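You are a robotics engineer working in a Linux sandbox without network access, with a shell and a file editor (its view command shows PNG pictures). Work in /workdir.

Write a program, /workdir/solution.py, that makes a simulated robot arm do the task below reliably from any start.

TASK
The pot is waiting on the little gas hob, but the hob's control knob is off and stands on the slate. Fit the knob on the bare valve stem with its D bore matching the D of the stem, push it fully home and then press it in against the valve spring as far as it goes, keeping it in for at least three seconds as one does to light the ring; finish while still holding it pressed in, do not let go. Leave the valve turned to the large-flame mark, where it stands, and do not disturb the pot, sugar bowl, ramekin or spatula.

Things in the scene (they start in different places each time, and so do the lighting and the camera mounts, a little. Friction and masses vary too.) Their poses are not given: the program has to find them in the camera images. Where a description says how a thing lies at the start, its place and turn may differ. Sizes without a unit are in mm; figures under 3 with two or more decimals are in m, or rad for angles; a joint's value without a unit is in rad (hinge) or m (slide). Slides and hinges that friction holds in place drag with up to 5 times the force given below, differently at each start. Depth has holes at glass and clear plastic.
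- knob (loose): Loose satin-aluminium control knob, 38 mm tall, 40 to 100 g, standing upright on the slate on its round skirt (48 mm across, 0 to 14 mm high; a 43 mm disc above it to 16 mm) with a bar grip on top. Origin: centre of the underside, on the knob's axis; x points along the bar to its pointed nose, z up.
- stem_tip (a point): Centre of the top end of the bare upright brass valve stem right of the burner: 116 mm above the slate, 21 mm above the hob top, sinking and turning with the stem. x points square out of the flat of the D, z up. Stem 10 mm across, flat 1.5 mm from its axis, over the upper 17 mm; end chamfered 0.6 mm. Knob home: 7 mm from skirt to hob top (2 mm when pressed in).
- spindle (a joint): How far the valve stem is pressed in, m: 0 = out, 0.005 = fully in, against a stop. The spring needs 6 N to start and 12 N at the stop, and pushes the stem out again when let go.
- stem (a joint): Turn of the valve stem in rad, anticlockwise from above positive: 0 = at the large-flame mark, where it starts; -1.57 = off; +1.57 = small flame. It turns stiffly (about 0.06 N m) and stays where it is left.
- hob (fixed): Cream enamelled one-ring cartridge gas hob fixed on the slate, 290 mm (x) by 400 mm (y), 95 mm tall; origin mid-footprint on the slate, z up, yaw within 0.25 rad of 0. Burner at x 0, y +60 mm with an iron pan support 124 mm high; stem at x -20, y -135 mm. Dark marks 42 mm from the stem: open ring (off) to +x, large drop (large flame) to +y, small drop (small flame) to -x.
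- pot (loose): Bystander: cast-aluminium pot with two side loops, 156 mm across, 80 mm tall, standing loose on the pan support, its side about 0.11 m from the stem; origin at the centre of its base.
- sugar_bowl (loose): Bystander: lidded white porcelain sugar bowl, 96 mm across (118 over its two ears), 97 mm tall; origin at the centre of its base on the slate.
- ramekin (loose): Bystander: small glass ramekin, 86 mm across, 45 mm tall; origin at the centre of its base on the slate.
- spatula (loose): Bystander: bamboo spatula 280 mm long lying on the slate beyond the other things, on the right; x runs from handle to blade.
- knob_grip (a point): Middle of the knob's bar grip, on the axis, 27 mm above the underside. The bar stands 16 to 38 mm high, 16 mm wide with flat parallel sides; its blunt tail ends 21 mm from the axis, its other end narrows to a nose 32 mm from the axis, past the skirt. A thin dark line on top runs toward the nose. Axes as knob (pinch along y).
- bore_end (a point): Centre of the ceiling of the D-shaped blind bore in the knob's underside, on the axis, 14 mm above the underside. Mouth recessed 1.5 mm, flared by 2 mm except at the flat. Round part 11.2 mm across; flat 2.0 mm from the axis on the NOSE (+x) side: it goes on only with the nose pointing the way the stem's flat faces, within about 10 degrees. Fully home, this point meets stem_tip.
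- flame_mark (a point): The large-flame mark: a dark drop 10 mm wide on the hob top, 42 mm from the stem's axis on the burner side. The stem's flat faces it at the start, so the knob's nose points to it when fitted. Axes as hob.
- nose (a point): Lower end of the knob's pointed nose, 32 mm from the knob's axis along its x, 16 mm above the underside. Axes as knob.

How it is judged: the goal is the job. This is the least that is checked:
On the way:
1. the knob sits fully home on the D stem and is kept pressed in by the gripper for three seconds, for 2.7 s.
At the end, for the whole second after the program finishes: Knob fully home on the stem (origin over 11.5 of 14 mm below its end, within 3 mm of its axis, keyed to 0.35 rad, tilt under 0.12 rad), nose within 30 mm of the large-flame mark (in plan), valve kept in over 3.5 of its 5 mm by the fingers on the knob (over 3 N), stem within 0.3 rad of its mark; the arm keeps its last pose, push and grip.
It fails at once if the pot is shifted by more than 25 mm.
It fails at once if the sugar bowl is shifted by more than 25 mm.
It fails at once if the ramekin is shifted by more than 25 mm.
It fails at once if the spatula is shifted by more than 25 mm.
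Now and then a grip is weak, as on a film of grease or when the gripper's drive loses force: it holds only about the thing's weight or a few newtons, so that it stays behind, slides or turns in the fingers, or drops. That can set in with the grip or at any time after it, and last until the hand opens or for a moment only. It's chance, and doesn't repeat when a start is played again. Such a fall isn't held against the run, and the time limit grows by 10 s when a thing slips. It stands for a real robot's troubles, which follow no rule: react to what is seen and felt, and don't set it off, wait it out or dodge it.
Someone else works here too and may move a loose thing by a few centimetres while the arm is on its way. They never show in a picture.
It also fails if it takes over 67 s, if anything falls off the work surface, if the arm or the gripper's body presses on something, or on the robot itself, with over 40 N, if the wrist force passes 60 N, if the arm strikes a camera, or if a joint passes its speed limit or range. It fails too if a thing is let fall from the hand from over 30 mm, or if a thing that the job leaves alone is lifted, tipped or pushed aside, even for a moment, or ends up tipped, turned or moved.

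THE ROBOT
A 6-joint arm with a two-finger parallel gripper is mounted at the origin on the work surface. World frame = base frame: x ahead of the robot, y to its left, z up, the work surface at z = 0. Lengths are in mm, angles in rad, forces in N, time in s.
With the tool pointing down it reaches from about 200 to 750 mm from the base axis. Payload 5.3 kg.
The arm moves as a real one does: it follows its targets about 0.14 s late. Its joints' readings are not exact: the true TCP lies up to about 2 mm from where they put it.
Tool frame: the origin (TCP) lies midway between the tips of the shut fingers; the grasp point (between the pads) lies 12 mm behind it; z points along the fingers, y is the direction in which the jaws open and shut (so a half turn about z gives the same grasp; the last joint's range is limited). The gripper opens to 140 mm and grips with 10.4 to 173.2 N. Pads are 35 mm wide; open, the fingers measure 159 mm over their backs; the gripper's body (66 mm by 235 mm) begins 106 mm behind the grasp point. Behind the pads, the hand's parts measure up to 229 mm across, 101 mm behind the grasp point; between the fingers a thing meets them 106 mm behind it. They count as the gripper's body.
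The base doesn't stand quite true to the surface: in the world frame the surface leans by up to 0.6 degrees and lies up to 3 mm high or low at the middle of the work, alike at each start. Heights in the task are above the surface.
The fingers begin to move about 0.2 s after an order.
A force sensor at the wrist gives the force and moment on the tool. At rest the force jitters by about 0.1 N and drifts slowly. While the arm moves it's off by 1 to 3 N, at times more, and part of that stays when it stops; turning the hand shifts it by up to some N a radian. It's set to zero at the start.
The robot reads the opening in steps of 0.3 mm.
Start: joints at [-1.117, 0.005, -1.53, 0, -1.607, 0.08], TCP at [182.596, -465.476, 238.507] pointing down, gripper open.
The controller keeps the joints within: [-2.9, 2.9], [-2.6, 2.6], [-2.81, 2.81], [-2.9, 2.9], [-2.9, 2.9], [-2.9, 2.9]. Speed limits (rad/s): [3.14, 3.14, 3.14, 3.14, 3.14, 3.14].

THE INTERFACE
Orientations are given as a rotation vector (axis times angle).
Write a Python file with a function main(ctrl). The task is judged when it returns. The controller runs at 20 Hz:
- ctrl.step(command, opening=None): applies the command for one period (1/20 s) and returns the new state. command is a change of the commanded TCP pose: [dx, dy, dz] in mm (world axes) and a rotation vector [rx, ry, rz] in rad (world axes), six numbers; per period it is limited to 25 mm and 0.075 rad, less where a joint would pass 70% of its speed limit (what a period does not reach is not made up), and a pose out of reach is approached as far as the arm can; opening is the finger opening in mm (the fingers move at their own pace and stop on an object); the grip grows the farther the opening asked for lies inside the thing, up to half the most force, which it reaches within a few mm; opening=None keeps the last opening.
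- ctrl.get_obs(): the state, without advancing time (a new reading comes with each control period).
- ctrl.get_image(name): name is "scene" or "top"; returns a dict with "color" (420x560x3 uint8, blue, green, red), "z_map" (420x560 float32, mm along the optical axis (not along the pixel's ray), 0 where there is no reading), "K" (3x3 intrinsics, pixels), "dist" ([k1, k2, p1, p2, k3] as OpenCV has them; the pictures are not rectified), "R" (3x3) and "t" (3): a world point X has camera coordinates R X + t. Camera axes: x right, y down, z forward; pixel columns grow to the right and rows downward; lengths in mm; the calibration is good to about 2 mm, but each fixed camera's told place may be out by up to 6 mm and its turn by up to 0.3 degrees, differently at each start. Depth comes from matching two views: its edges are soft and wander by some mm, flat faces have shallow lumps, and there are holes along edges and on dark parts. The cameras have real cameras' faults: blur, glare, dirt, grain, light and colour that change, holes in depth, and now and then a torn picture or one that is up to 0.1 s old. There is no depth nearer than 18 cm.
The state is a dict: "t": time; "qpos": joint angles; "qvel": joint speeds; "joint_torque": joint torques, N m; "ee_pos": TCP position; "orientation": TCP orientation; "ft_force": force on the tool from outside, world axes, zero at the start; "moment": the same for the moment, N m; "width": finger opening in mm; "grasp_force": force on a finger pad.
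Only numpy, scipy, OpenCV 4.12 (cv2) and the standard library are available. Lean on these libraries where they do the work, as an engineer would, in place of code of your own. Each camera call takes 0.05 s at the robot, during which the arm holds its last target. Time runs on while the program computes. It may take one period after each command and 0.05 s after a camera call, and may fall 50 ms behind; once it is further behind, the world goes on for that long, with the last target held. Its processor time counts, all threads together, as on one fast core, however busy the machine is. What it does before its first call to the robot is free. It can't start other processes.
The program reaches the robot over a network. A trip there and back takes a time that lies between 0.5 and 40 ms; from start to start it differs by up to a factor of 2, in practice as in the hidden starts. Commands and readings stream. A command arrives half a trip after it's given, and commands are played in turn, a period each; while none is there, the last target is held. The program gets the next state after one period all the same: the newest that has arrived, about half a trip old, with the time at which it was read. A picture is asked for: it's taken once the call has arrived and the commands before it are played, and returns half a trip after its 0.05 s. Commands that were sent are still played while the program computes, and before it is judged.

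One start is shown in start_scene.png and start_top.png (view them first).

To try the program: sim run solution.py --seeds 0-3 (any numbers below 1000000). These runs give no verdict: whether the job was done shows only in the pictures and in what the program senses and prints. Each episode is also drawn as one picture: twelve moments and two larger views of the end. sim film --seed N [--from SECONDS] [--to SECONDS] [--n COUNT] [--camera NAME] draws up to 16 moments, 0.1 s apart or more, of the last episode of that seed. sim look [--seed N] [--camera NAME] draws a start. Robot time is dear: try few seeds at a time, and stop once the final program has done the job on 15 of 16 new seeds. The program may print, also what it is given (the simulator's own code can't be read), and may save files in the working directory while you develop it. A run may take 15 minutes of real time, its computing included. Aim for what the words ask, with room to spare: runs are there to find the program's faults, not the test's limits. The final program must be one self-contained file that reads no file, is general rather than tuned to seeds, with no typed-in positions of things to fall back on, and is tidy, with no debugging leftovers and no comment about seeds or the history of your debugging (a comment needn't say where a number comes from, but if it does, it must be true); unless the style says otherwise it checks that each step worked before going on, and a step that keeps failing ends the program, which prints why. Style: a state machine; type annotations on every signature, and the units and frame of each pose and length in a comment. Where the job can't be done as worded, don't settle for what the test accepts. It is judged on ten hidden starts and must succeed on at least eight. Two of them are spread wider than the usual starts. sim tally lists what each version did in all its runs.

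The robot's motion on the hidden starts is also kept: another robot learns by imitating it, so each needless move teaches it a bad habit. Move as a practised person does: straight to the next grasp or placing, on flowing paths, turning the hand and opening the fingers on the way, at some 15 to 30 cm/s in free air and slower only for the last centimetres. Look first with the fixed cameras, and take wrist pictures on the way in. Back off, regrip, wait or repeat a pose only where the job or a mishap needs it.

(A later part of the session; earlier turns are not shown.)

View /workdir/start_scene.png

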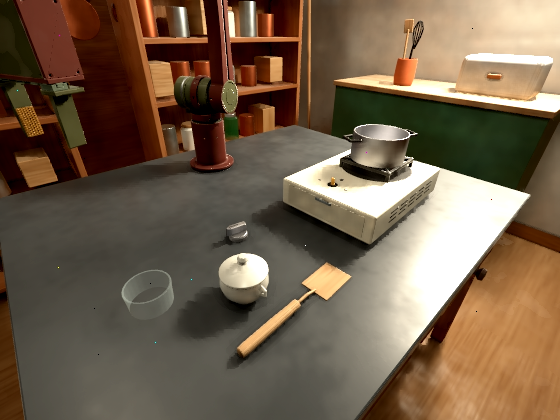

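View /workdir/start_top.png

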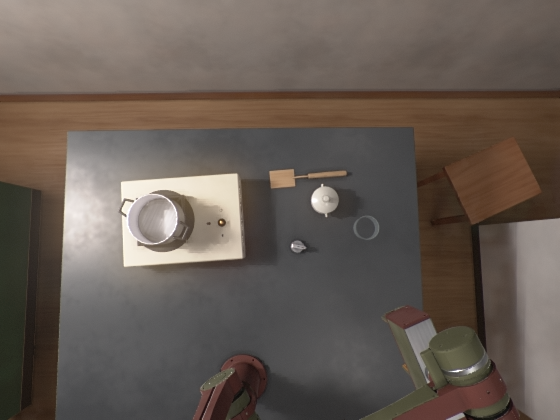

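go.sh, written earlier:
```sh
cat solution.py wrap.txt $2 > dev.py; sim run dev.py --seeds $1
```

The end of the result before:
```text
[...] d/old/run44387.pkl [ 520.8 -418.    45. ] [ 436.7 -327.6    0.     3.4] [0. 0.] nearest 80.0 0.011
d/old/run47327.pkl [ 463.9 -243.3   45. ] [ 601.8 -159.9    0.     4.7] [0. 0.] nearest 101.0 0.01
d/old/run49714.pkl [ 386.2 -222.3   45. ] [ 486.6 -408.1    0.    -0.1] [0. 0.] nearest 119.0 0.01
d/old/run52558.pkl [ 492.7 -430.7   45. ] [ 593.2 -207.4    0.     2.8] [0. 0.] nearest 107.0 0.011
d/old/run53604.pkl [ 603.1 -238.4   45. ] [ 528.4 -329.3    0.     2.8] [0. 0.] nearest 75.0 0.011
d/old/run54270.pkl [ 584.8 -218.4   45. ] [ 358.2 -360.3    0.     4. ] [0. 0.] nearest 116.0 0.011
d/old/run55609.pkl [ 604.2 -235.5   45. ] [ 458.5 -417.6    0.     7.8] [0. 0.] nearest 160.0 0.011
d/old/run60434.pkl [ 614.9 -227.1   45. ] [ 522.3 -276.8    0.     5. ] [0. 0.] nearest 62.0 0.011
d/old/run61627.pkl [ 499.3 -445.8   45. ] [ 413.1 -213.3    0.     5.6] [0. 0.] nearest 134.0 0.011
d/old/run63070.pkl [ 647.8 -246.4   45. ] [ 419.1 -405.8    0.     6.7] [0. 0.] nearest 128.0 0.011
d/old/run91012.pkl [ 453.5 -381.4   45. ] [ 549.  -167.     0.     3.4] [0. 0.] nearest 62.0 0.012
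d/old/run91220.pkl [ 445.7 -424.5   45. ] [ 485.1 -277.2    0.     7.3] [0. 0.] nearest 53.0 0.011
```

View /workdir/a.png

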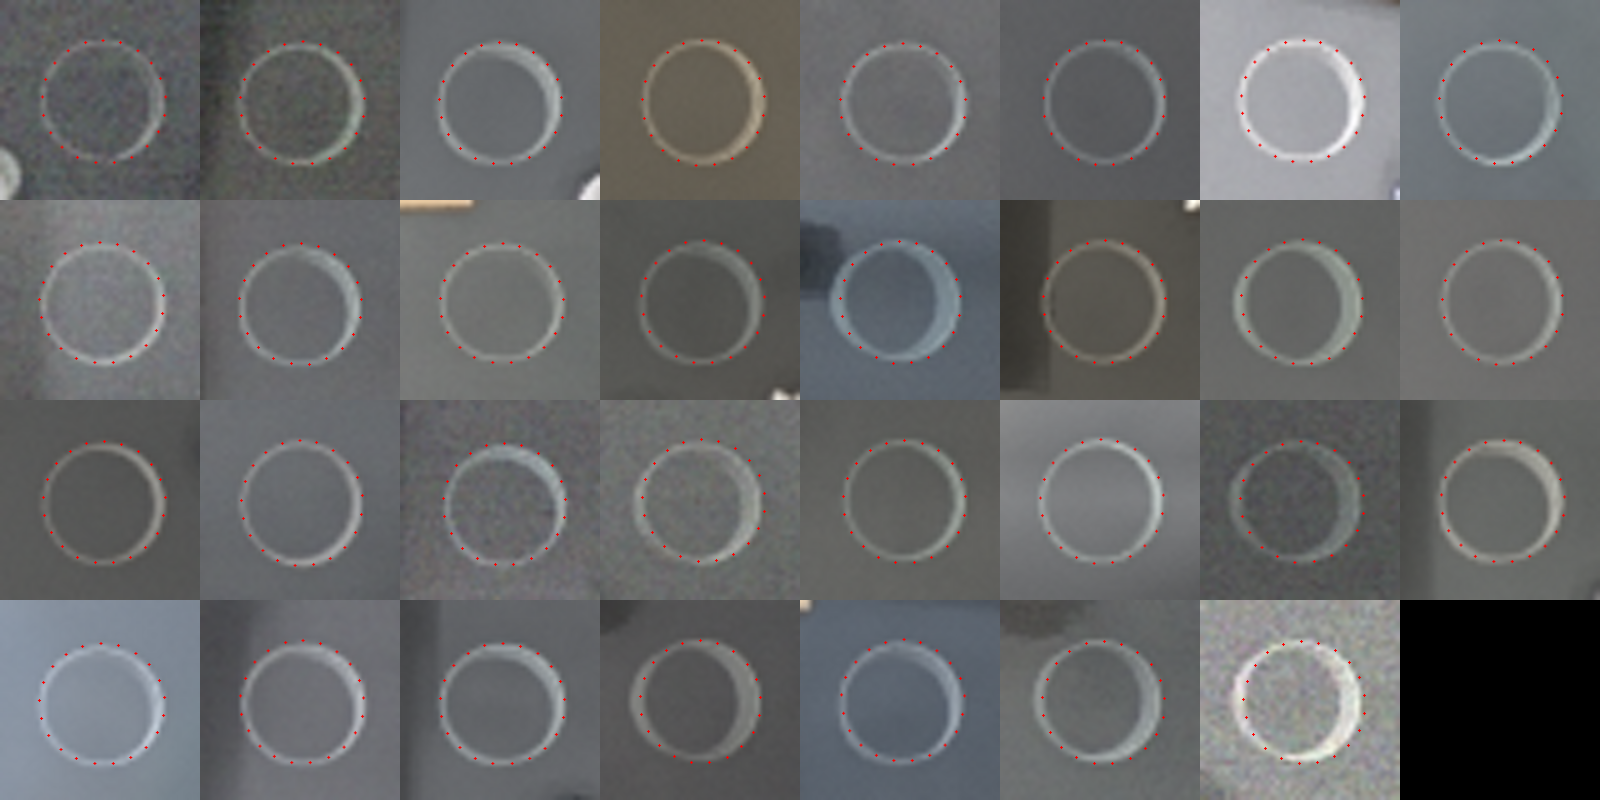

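```bash
cd /workdir && sh go.sh 2015,9 2>&1 | cut -c1-220
```

```text
seed 2015: ran (17.02 s, 0.48 s of it while the program computed)
  peaks (forces smoothed over 0.04 s; joint_speed as a share of its limit): {'wrist_N': 20.32, 'joint_speed': 0.48}; upsets: ['knob was moved 31 mm at 2.3 s']
  printed:
     0.92 survey     pose [ 184.4 -467.1  240.5   -1.2] F [0. 0. 0.] w 140.2 g 0 under 240.5 (array([ 542.5, -197.4,    0. ]), 22, array([581.8, -15.3]), array([-1.8,  2.1]))
    3.3 s: the knob has been moved; next FIND_AGAIN
     3.30 reach      pose [ 538.  -198.9  112.6   -2.7] F [ 2.  -0.   0.7] w 32.9 g 0 under 112.6 
     3.88 find_again pose [ 542.8 -197.9   84.4   -2.8] F [-0.1  0.2 -0.2] w 32.9 g 0 under 84.4 (array([ 573.7, -206.1,    0. ]), 25, array([581.8, -15.3]), array([-1.8,  2.1]))
     4.83 reach      pose [ 565.2 -200.9   93.    -2.7] F [0.2 0.4 1.4] w 32.9 g 0 under 93.0 
     6.47 descend    pose [ 571.8 -202.3   18.2   -2.7] F [ 0.2 -0.1 -1.6] w 32.9 g 0 under 18.2 
     6.83 pinch      pose [ 571.9 -202.4   17.2   -2.7] F [ 0.5 -0.5 -0.5] w 15.6 g 87 under 0.0 
     9.07 carry      pose [581.2 -16.1 146.9  -1.3] F [-0.5 -0.1 -1.2] w 15.6 g 87 under 129.7 
    10.25 align      pose [579.7 -11.  136.8  -1.3] F [ 0.3  0.  -0. ] w 15.6 g 87 under 119.6 ('aim', array([579.8, -11.8]))
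    11.60 insert     pose [580.  -12.  118.6  -1.3] F [-0.1 -0.3  6.3] w 15.6 g 87 under 101.4 
    15.68 press      pose [580.8 -12.3 113.5  -1.3] F [-3.6  1.3 20.9] w 15.6 g 87 under 96.3 
    Done: the knob is home, 2.2 mm from the stem's axis by camera, and held pressed in with 21 N.
    run 81747
seed 9: ran (15.72 s, 0.49 s of it while the program computed)
  peaks (forces smoothed over 0.04 s; joint_speed as a share of its limit): {'wrist_N': 21.92, 'joint_speed': 0.4}; upsets: ['knob was moved 22 mm at 2.2 s']
  printed:
     0.89 survey     pose [ 184.4 -467.1  240.5   -1.2] F [0. 0. 0.] w 140.2 g 0 under 240.5 (array([ 482.9, -278.8,    0. ]), 58, array([591.4,  -8.1]), array([-4.1, -0.8]))
    2.9 s: the knob has been moved; next FIND_AGAIN
     2.91 reach      pose [ 478.3 -280.8  115.4   -2.1] F [ 1.1 -0.1  2.2] w 32.9 g 0 under 115.4 
     3.48 find_again pose [ 483.2 -279.3   88.2   -2.1] F [-0.1 -0.1 -0.2] w 32.9 g 0 under 88.2 (array([ 464.7, -289.4,    0. ]), 55, array([591.4,  -8.1]), array([-4.1, -0.8]))
     4.37 reach      pose [ 467.6 -287.7   90.2   -2.2] F [-1.  -0.4  0.1] w 32.9 g 0 under 90.2 
     5.17 descend    pose [ 464.6 -289.7   19.4   -2.2] F [-0.1 -0.2 -1.9] w 32.9 g 0 under 19.4 
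     5.52 pinch      pose [ 464.8 -289.8   17.2   -2.2] F [ 0.2 -0.1 -0.3] w 15.6 g 87 under 0.0 
     7.97 carry      pose [590.2  -8.9 147.3  -1.4] F [-0.1  0.1 -1.4] w 15.6 g 87 under 130.2 
     8.97 align      pose [590.1  -6.1 135.8  -1.4] F [0.3 0.1 0.2] w 15.6 g 87 under 118.6 ('aim', array([589.9,  -6.5]))
    10.32 insert     pose [590.   -6.9 118.5  -1.4] F [-1.1  0.1  6.2] w 15.6 g 87 under 101.3 
    14.38 press      pose [590.4  -6.8 113.5  -1.4] F [-5.9 -0.2 22.3] w 15.6 g 87 under 96.3 
    Done: the knob is home, 0.8 mm from the stem's axis by camera, and held pressed in with 22 N.
    run 91319
seed 9 drawn, picture: /workdir/pics/film_87_9.png
seed 2015 drawn, picture: /workdir/pics/film_87_2015.png
2 run
```

```bash
cd /workdir && python3 -m pyflakes solution.py 2>&1 | head; grep -n "knob_seen\|seed" solution.py; awk 'length>120' solution.py; diff v16.py solution.py | grep -c '^[<>]'; sim film --seed 2015 --from 5 --to 8 --n 12 --camera scene
```

```bash
cd /workdir && sim run solution.py --seeds 3000-3007 2>&1 | cut -c1-260
```

```text
69
picture: /workdir/pics/part_1_2015.png
```

```text
seed 3000: ran (16.2 s, 0.33 s of it while the program computed)
  peaks (forces smoothed over 0.04 s; joint_speed as a share of its limit): {'wrist_N': 21.13, 'joint_speed': 0.27}; upsets: ['knob was moved 17 mm at 1.8 s']
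  printed:
    2.7 s: the knob has been moved; next FIND_AGAIN
    Done: the knob is home, 2.2 mm from the stem's axis by camera, and held pressed in with 22 N.
seed 3001: ran (14.37 s, 0.23 s of it while the program computed)
  peaks (forces smoothed over 0.04 s; joint_speed as a share of its limit): {'wrist_N': 24.35, 'joint_speed': 0.51}
  printed:
    Done: the knob is home, 0.9 mm from the stem's axis by camera, and held pressed in with 24 N.
seed 3002: ran (15.07 s, 0.32 s of it while the program computed)
  peaks (forces smoothed over 0.04 s; joint_speed as a share of its limit): {'wrist_N': 23.55, 'joint_speed': 0.4}
  printed:
    8.1 s: the stem is not in the bore yet; next SEARCH
    Done: the knob is home, 1.4 mm from the stem's axis by camera, and held pressed in with 23 N.
seed 3003: ran (15.1 s, 0.25 s of it while the program computed)
  peaks (forces smoothed over 0.04 s; joint_speed as a share of its limit): {'wrist_N': 25.28, 'joint_speed': 0.25}
  printed:
    8.1 s: the stem is not in the bore yet; next SEARCH
    Done: the knob is home, 4.3 mm from the stem's axis by camera, and held pressed in with 25 N.
seed 3004: ran (14.32 s, 0.22 s of it while the program computed)
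  peaks (forces smoothed over 0.04 s; joint_speed as a share of its limit): {'wrist_N': 19.8, 'joint_speed': 0.27}
  printed:
    Done: the knob is home, 1.0 mm from the stem's axis by camera, and held pressed in with 20 N.
seed 3005: ran (15.32 s, 0.24 s of it while the program computed)
  peaks (forces smoothed over 0.04 s; joint_speed as a share of its limit): {'wrist_N': 20.94, 'joint_speed': 0.37}; upsets: ['knob was moved 35 mm at 1.7 s']
  printed:
    2.5 s: the knob has been moved; next FIND_AGAIN
    Done: the knob is home, 1.8 mm from the stem's axis by camera, and held pressed in with 21 N.
seed 3006: ran (15.44 s, 0.3 s of it while the program computed)
  peaks (forces smoothed over 0.04 s; joint_speed as a share of its limit): {'wrist_N': 23.94, 'joint_speed': 0.47}; upsets: ['knob was moved 27 mm at 2.4 s']
  printed:
    3.3 s: the knob has been moved; next FIND_AGAIN
    Done: the knob is home, 2.7 mm from the stem's axis by camera, and held pressed in with 24 N.
seed 3007: ran (16.12 s, 0.23 s of it while the program computed)
  peaks (forces smoothed over 0.04 s; joint_speed as a share of its limit): {'wrist_N': 24.43, 'joint_speed': 0.28}; upsets: ['knob was moved 22 mm at 2.3 s']
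  printed:
    3.1 s: the knob has been moved; next FIND_AGAIN
    Done: the knob is home, 1.0 mm from the stem's axis by camera, and held pressed in with 24 N.
seed 3000 drawn, picture: /workdir/pics/film_95_3000.png
seed 3001 drawn, picture: /workdir/pics/film_95_3001.png
seed 3002 drawn, picture: /workdir/pics/film_95_3002.png
seed 3003 drawn, picture: /workdir/pics/film_95_3003.png
seed 3004 drawn, picture: /workdir/pics/film_95_3004.png
seed 3005 drawn, picture: /workdir/pics/film_95_3005.png
seed 3006 drawn, picture: /workdir/pics/film_95_3006.png
seed 3007 drawn, picture: /workdir/pics/film_95_3007.png
8 run
```

View /workdir/pics/part_1_2015.png

View /workdir/pics/film_95_3003.png

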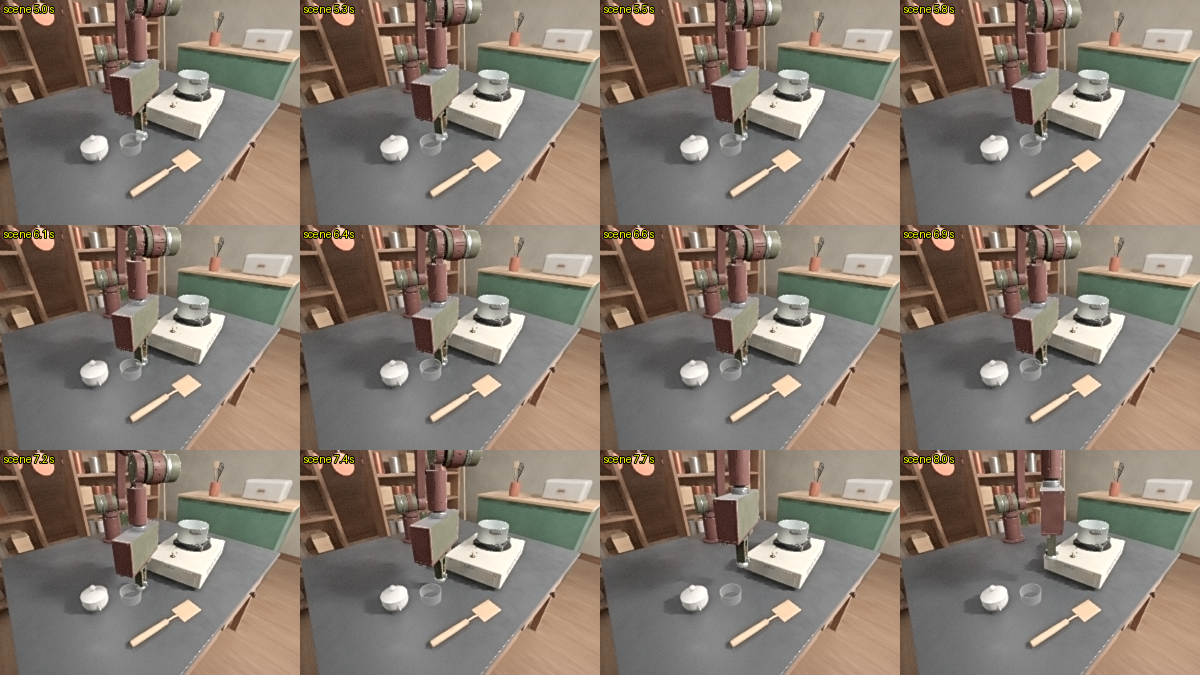

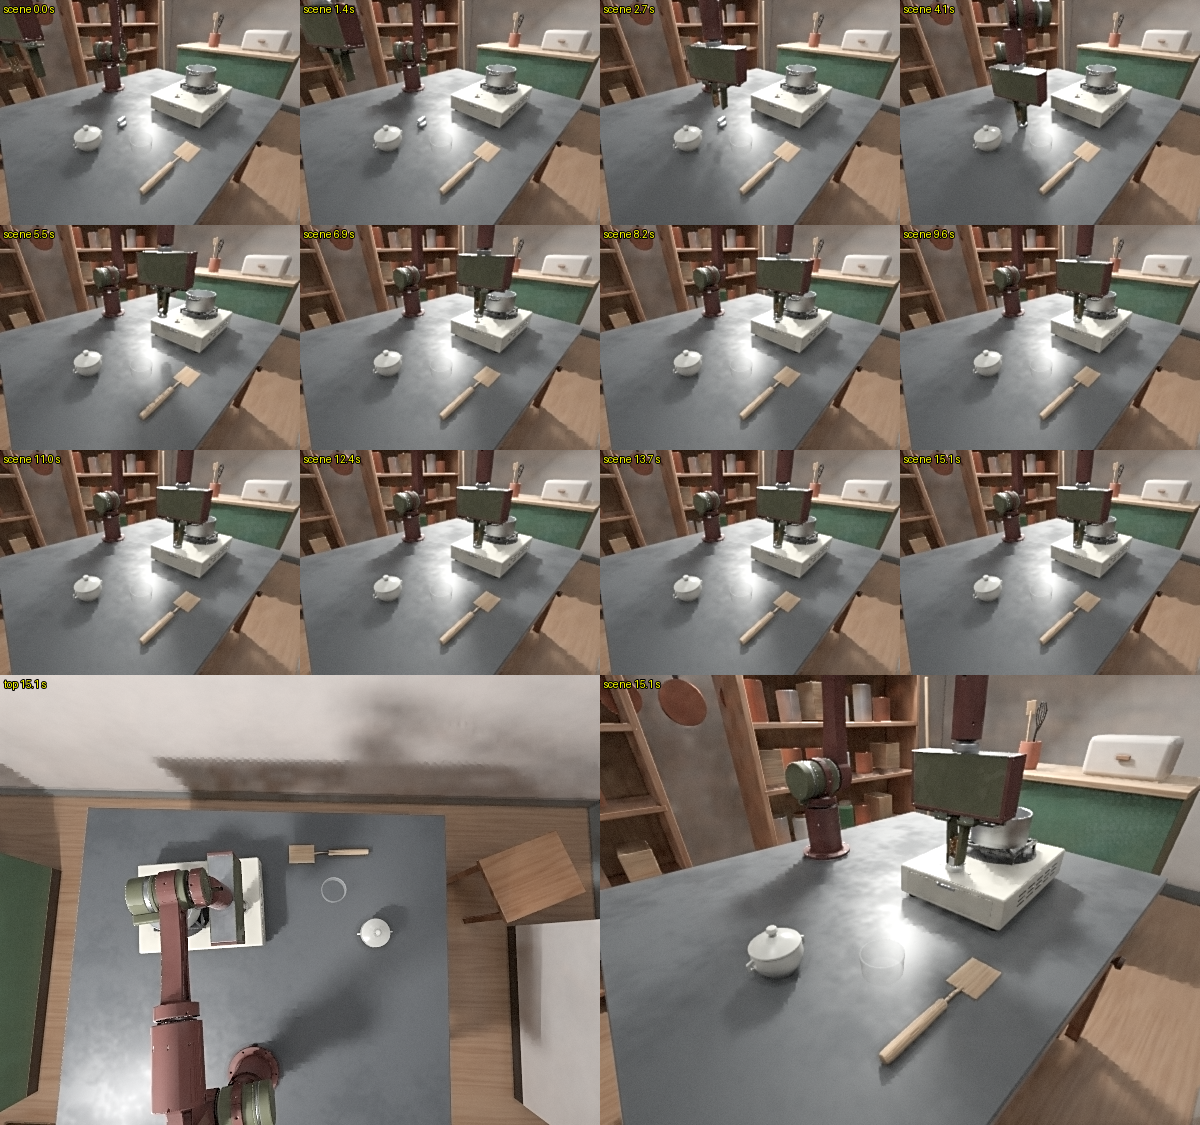

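```bash
cd /workdir && sim run solution.py --seeds 3008-3015 2>&1 | cut -c1-300; sim tally | tail -4
```

```text
seed 3008: ran (17.29 s, 0.3 s of it while the program computed)
  peaks (forces smoothed over 0.04 s; joint_speed as a share of its limit): {'wrist_N': 21.2, 'joint_speed': 0.34}; upsets: ['knob was moved 26 mm at 2.0 s']
  printed:
    2.8 s: the knob has been moved; next FIND_AGAIN
    Done: the knob is home, 2.3 mm from the stem's axis by camera, and held pressed in with 22 N.
seed 3009: ran (16.11 s, 0.24 s of it while the program computed)
  peaks (forces smoothed over 0.04 s; joint_speed as a share of its limit): {'wrist_N': 22.89, 'joint_speed': 0.51}; upsets: ['knob was moved 21 mm at 1.8 s']
  printed:
    2.8 s: the knob has been moved; next FIND_AGAIN
    Done: the knob is home, 2.3 mm from the stem's axis by camera, and held pressed in with 23 N.
seed 3010: ran (15.76 s, 0.28 s of it while the program computed)
  peaks (forces smoothed over 0.04 s; joint_speed as a share of its limit): {'wrist_N': 24.45, 'joint_speed': 0.34}; upsets: ['knob was moved 18 mm at 2.3 s']
  printed:
    3.4 s: the knob has been moved; next FIND_AGAIN
    Done: the knob is home, 0.0 mm from the stem's axis by camera, and held pressed in with 24 N.
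seed 3011: ran (17.04 s, 0.27 s of it while the program computed)
  peaks (forces smoothed over 0.04 s; joint_speed as a share of its limit): {'wrist_N': 22.24, 'joint_speed': 0.32}; upsets: ['knob was moved 27 mm at 1.8 s']
  printed:
    2.8 s: the knob has been moved; next FIND_AGAIN
    Done: the knob is home, 0.9 mm from the stem's axis by camera, and held pressed in with 22 N.
seed 3012: ran (16.06 s, 0.26 s of it while the program computed)
  peaks (forces smoothed over 0.04 s; joint_speed as a share of its limit): {'wrist_N': 22.97, 'joint_speed': 0.26}
  printed:
    7.8 s: the stem is not in the bore yet; next SEARCH
    Done: the knob is home, 2.9 mm from the stem's axis by camera, and held pressed in with 22 N.
seed 3013: ran (14.17 s, 0.29 s of it while the program computed)
  peaks (forces smoothed over 0.04 s; joint_speed as a share of its limit): {'wrist_N': 23.68, 'joint_speed': 0.3}
  printed:
    Done: the knob is home, 3.2 mm from the stem's axis by camera, and held pressed in with 24 N.
seed 3014: ran (15.86 s, 0.23 s of it while the program computed)
  peaks (forces smoothed over 0.04 s; joint_speed as a share of its limit): {'wrist_N': 21.37, 'joint_speed': 0.17}; upsets: ['knob was moved 22 mm at 1.6 s']
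  printed:
    2.6 s: the knob has been moved; next FIND_AGAIN
    Done: the knob is home, 0.3 mm from the stem's axis by camera, and held pressed in with 21 N.
seed 3015: ran (15.94 s, 0.24 s of it while the program computed)
  peaks (forces smoothed over 0.04 s; joint_speed as a share of its limit): {'wrist_N': 23.55, 'joint_speed': 0.25}; upsets: ['knob was moved 17 mm at 1.6 s']
  printed:
    2.7 s: the knob has been moved; next FIND_AGAIN
    9.7 s: the stem is not in the bore yet; next SEARCH
    Done: the knob is home, 2.6 mm from the stem's axis by camera, and held pressed in with 23 N.
seed 3008 drawn, picture: /workdir/pics/film_103_3008.png
seed 3009 drawn, picture: /workdir/pics/film_103_3009.png
seed 3010 drawn, picture: /workdir/pics/film_103_3010.png
seed 3011 drawn, picture: /workdir/pics/film_103_3011.png
seed 3012 drawn, picture: /workdir/pics/film_103_3012.png
seed 3013 drawn, picture: /workdir/pics/film_103_3013.png
seed 3014 drawn, picture: /workdir/pics/film_103_3014.png
seed 3015 drawn, picture: /workdir/pics/film_103_3015.png
8 run
version 16, solution.py: 17 runs, on seeds 1007,2000-2015; peak wrist force 60 N, highest fall 0 mm, largest shift of a thing to be left alone 6 mm
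version 17, dev.py: 1 runs, on seeds 2015; peak wrist force 45 N, highest fall 0 mm, largest shift of a thing to be left alone 2 mm
version 18, dev.py: 2 runs, on seeds 9,2015; peak wrist force 22 N, highest fall 0 mm, largest shift of a thing to be left alone 0 mm
version 19, solution.py as it stands: 16 runs, on seeds 3000-3015; peak wrist force 25 N, highest fall 0 mm, largest shift of a thing to be left alone 0 mm
```

```bash
cd /workdir && python3 - <<'E'
import cv2,glob,numpy as np
ims=[]
for s in range(3000,3016):
    im=cv2.imread(glob.glob(f'pics/film_*_{s}.png')[-1])[675:,600:]
    c=cv2.resize(im[110:260,270:470],(400,300),interpolation=cv2.INTER_CUBIC); cv2.putText(c,str(s),(5,20),0,.7,(255,0,255),2); ims.append(c)
cv2.imwrite('a.png',np.vstack([np.hstack(ims[i:i+4]) for i in range(0,16,4)]))
E
```

View /workdir/a.png

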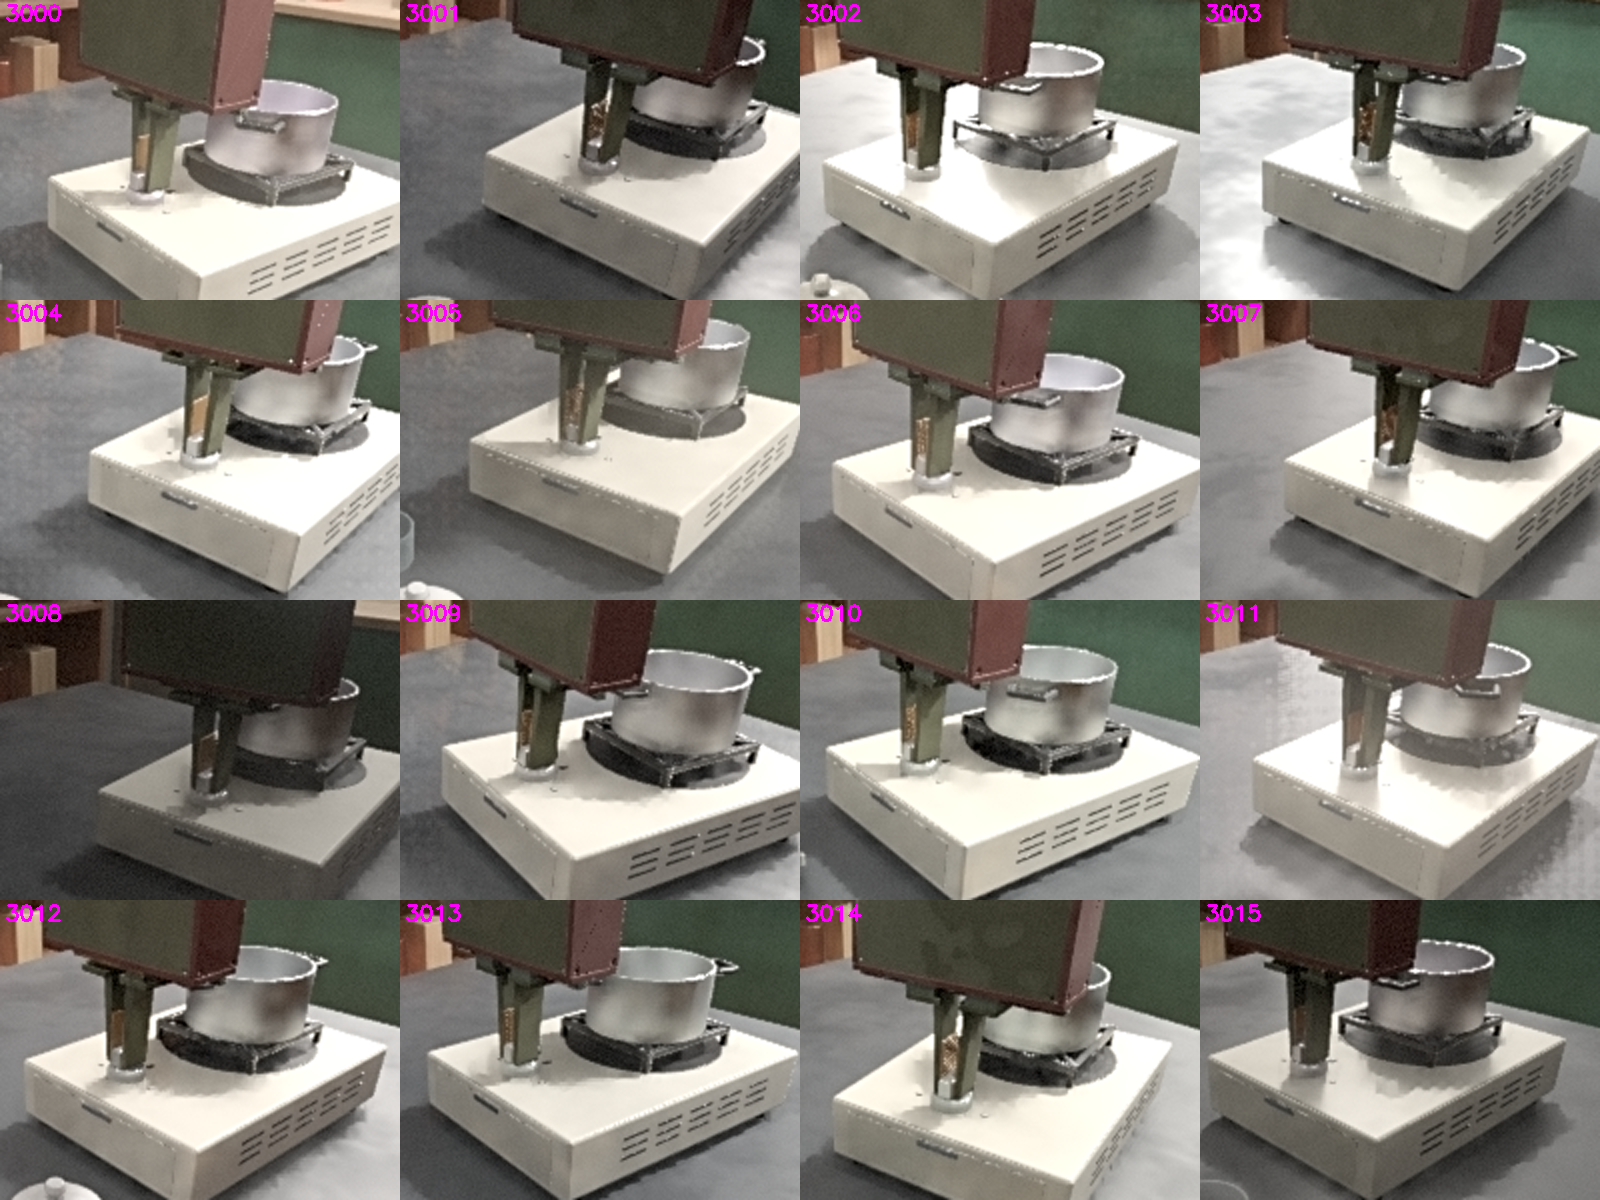

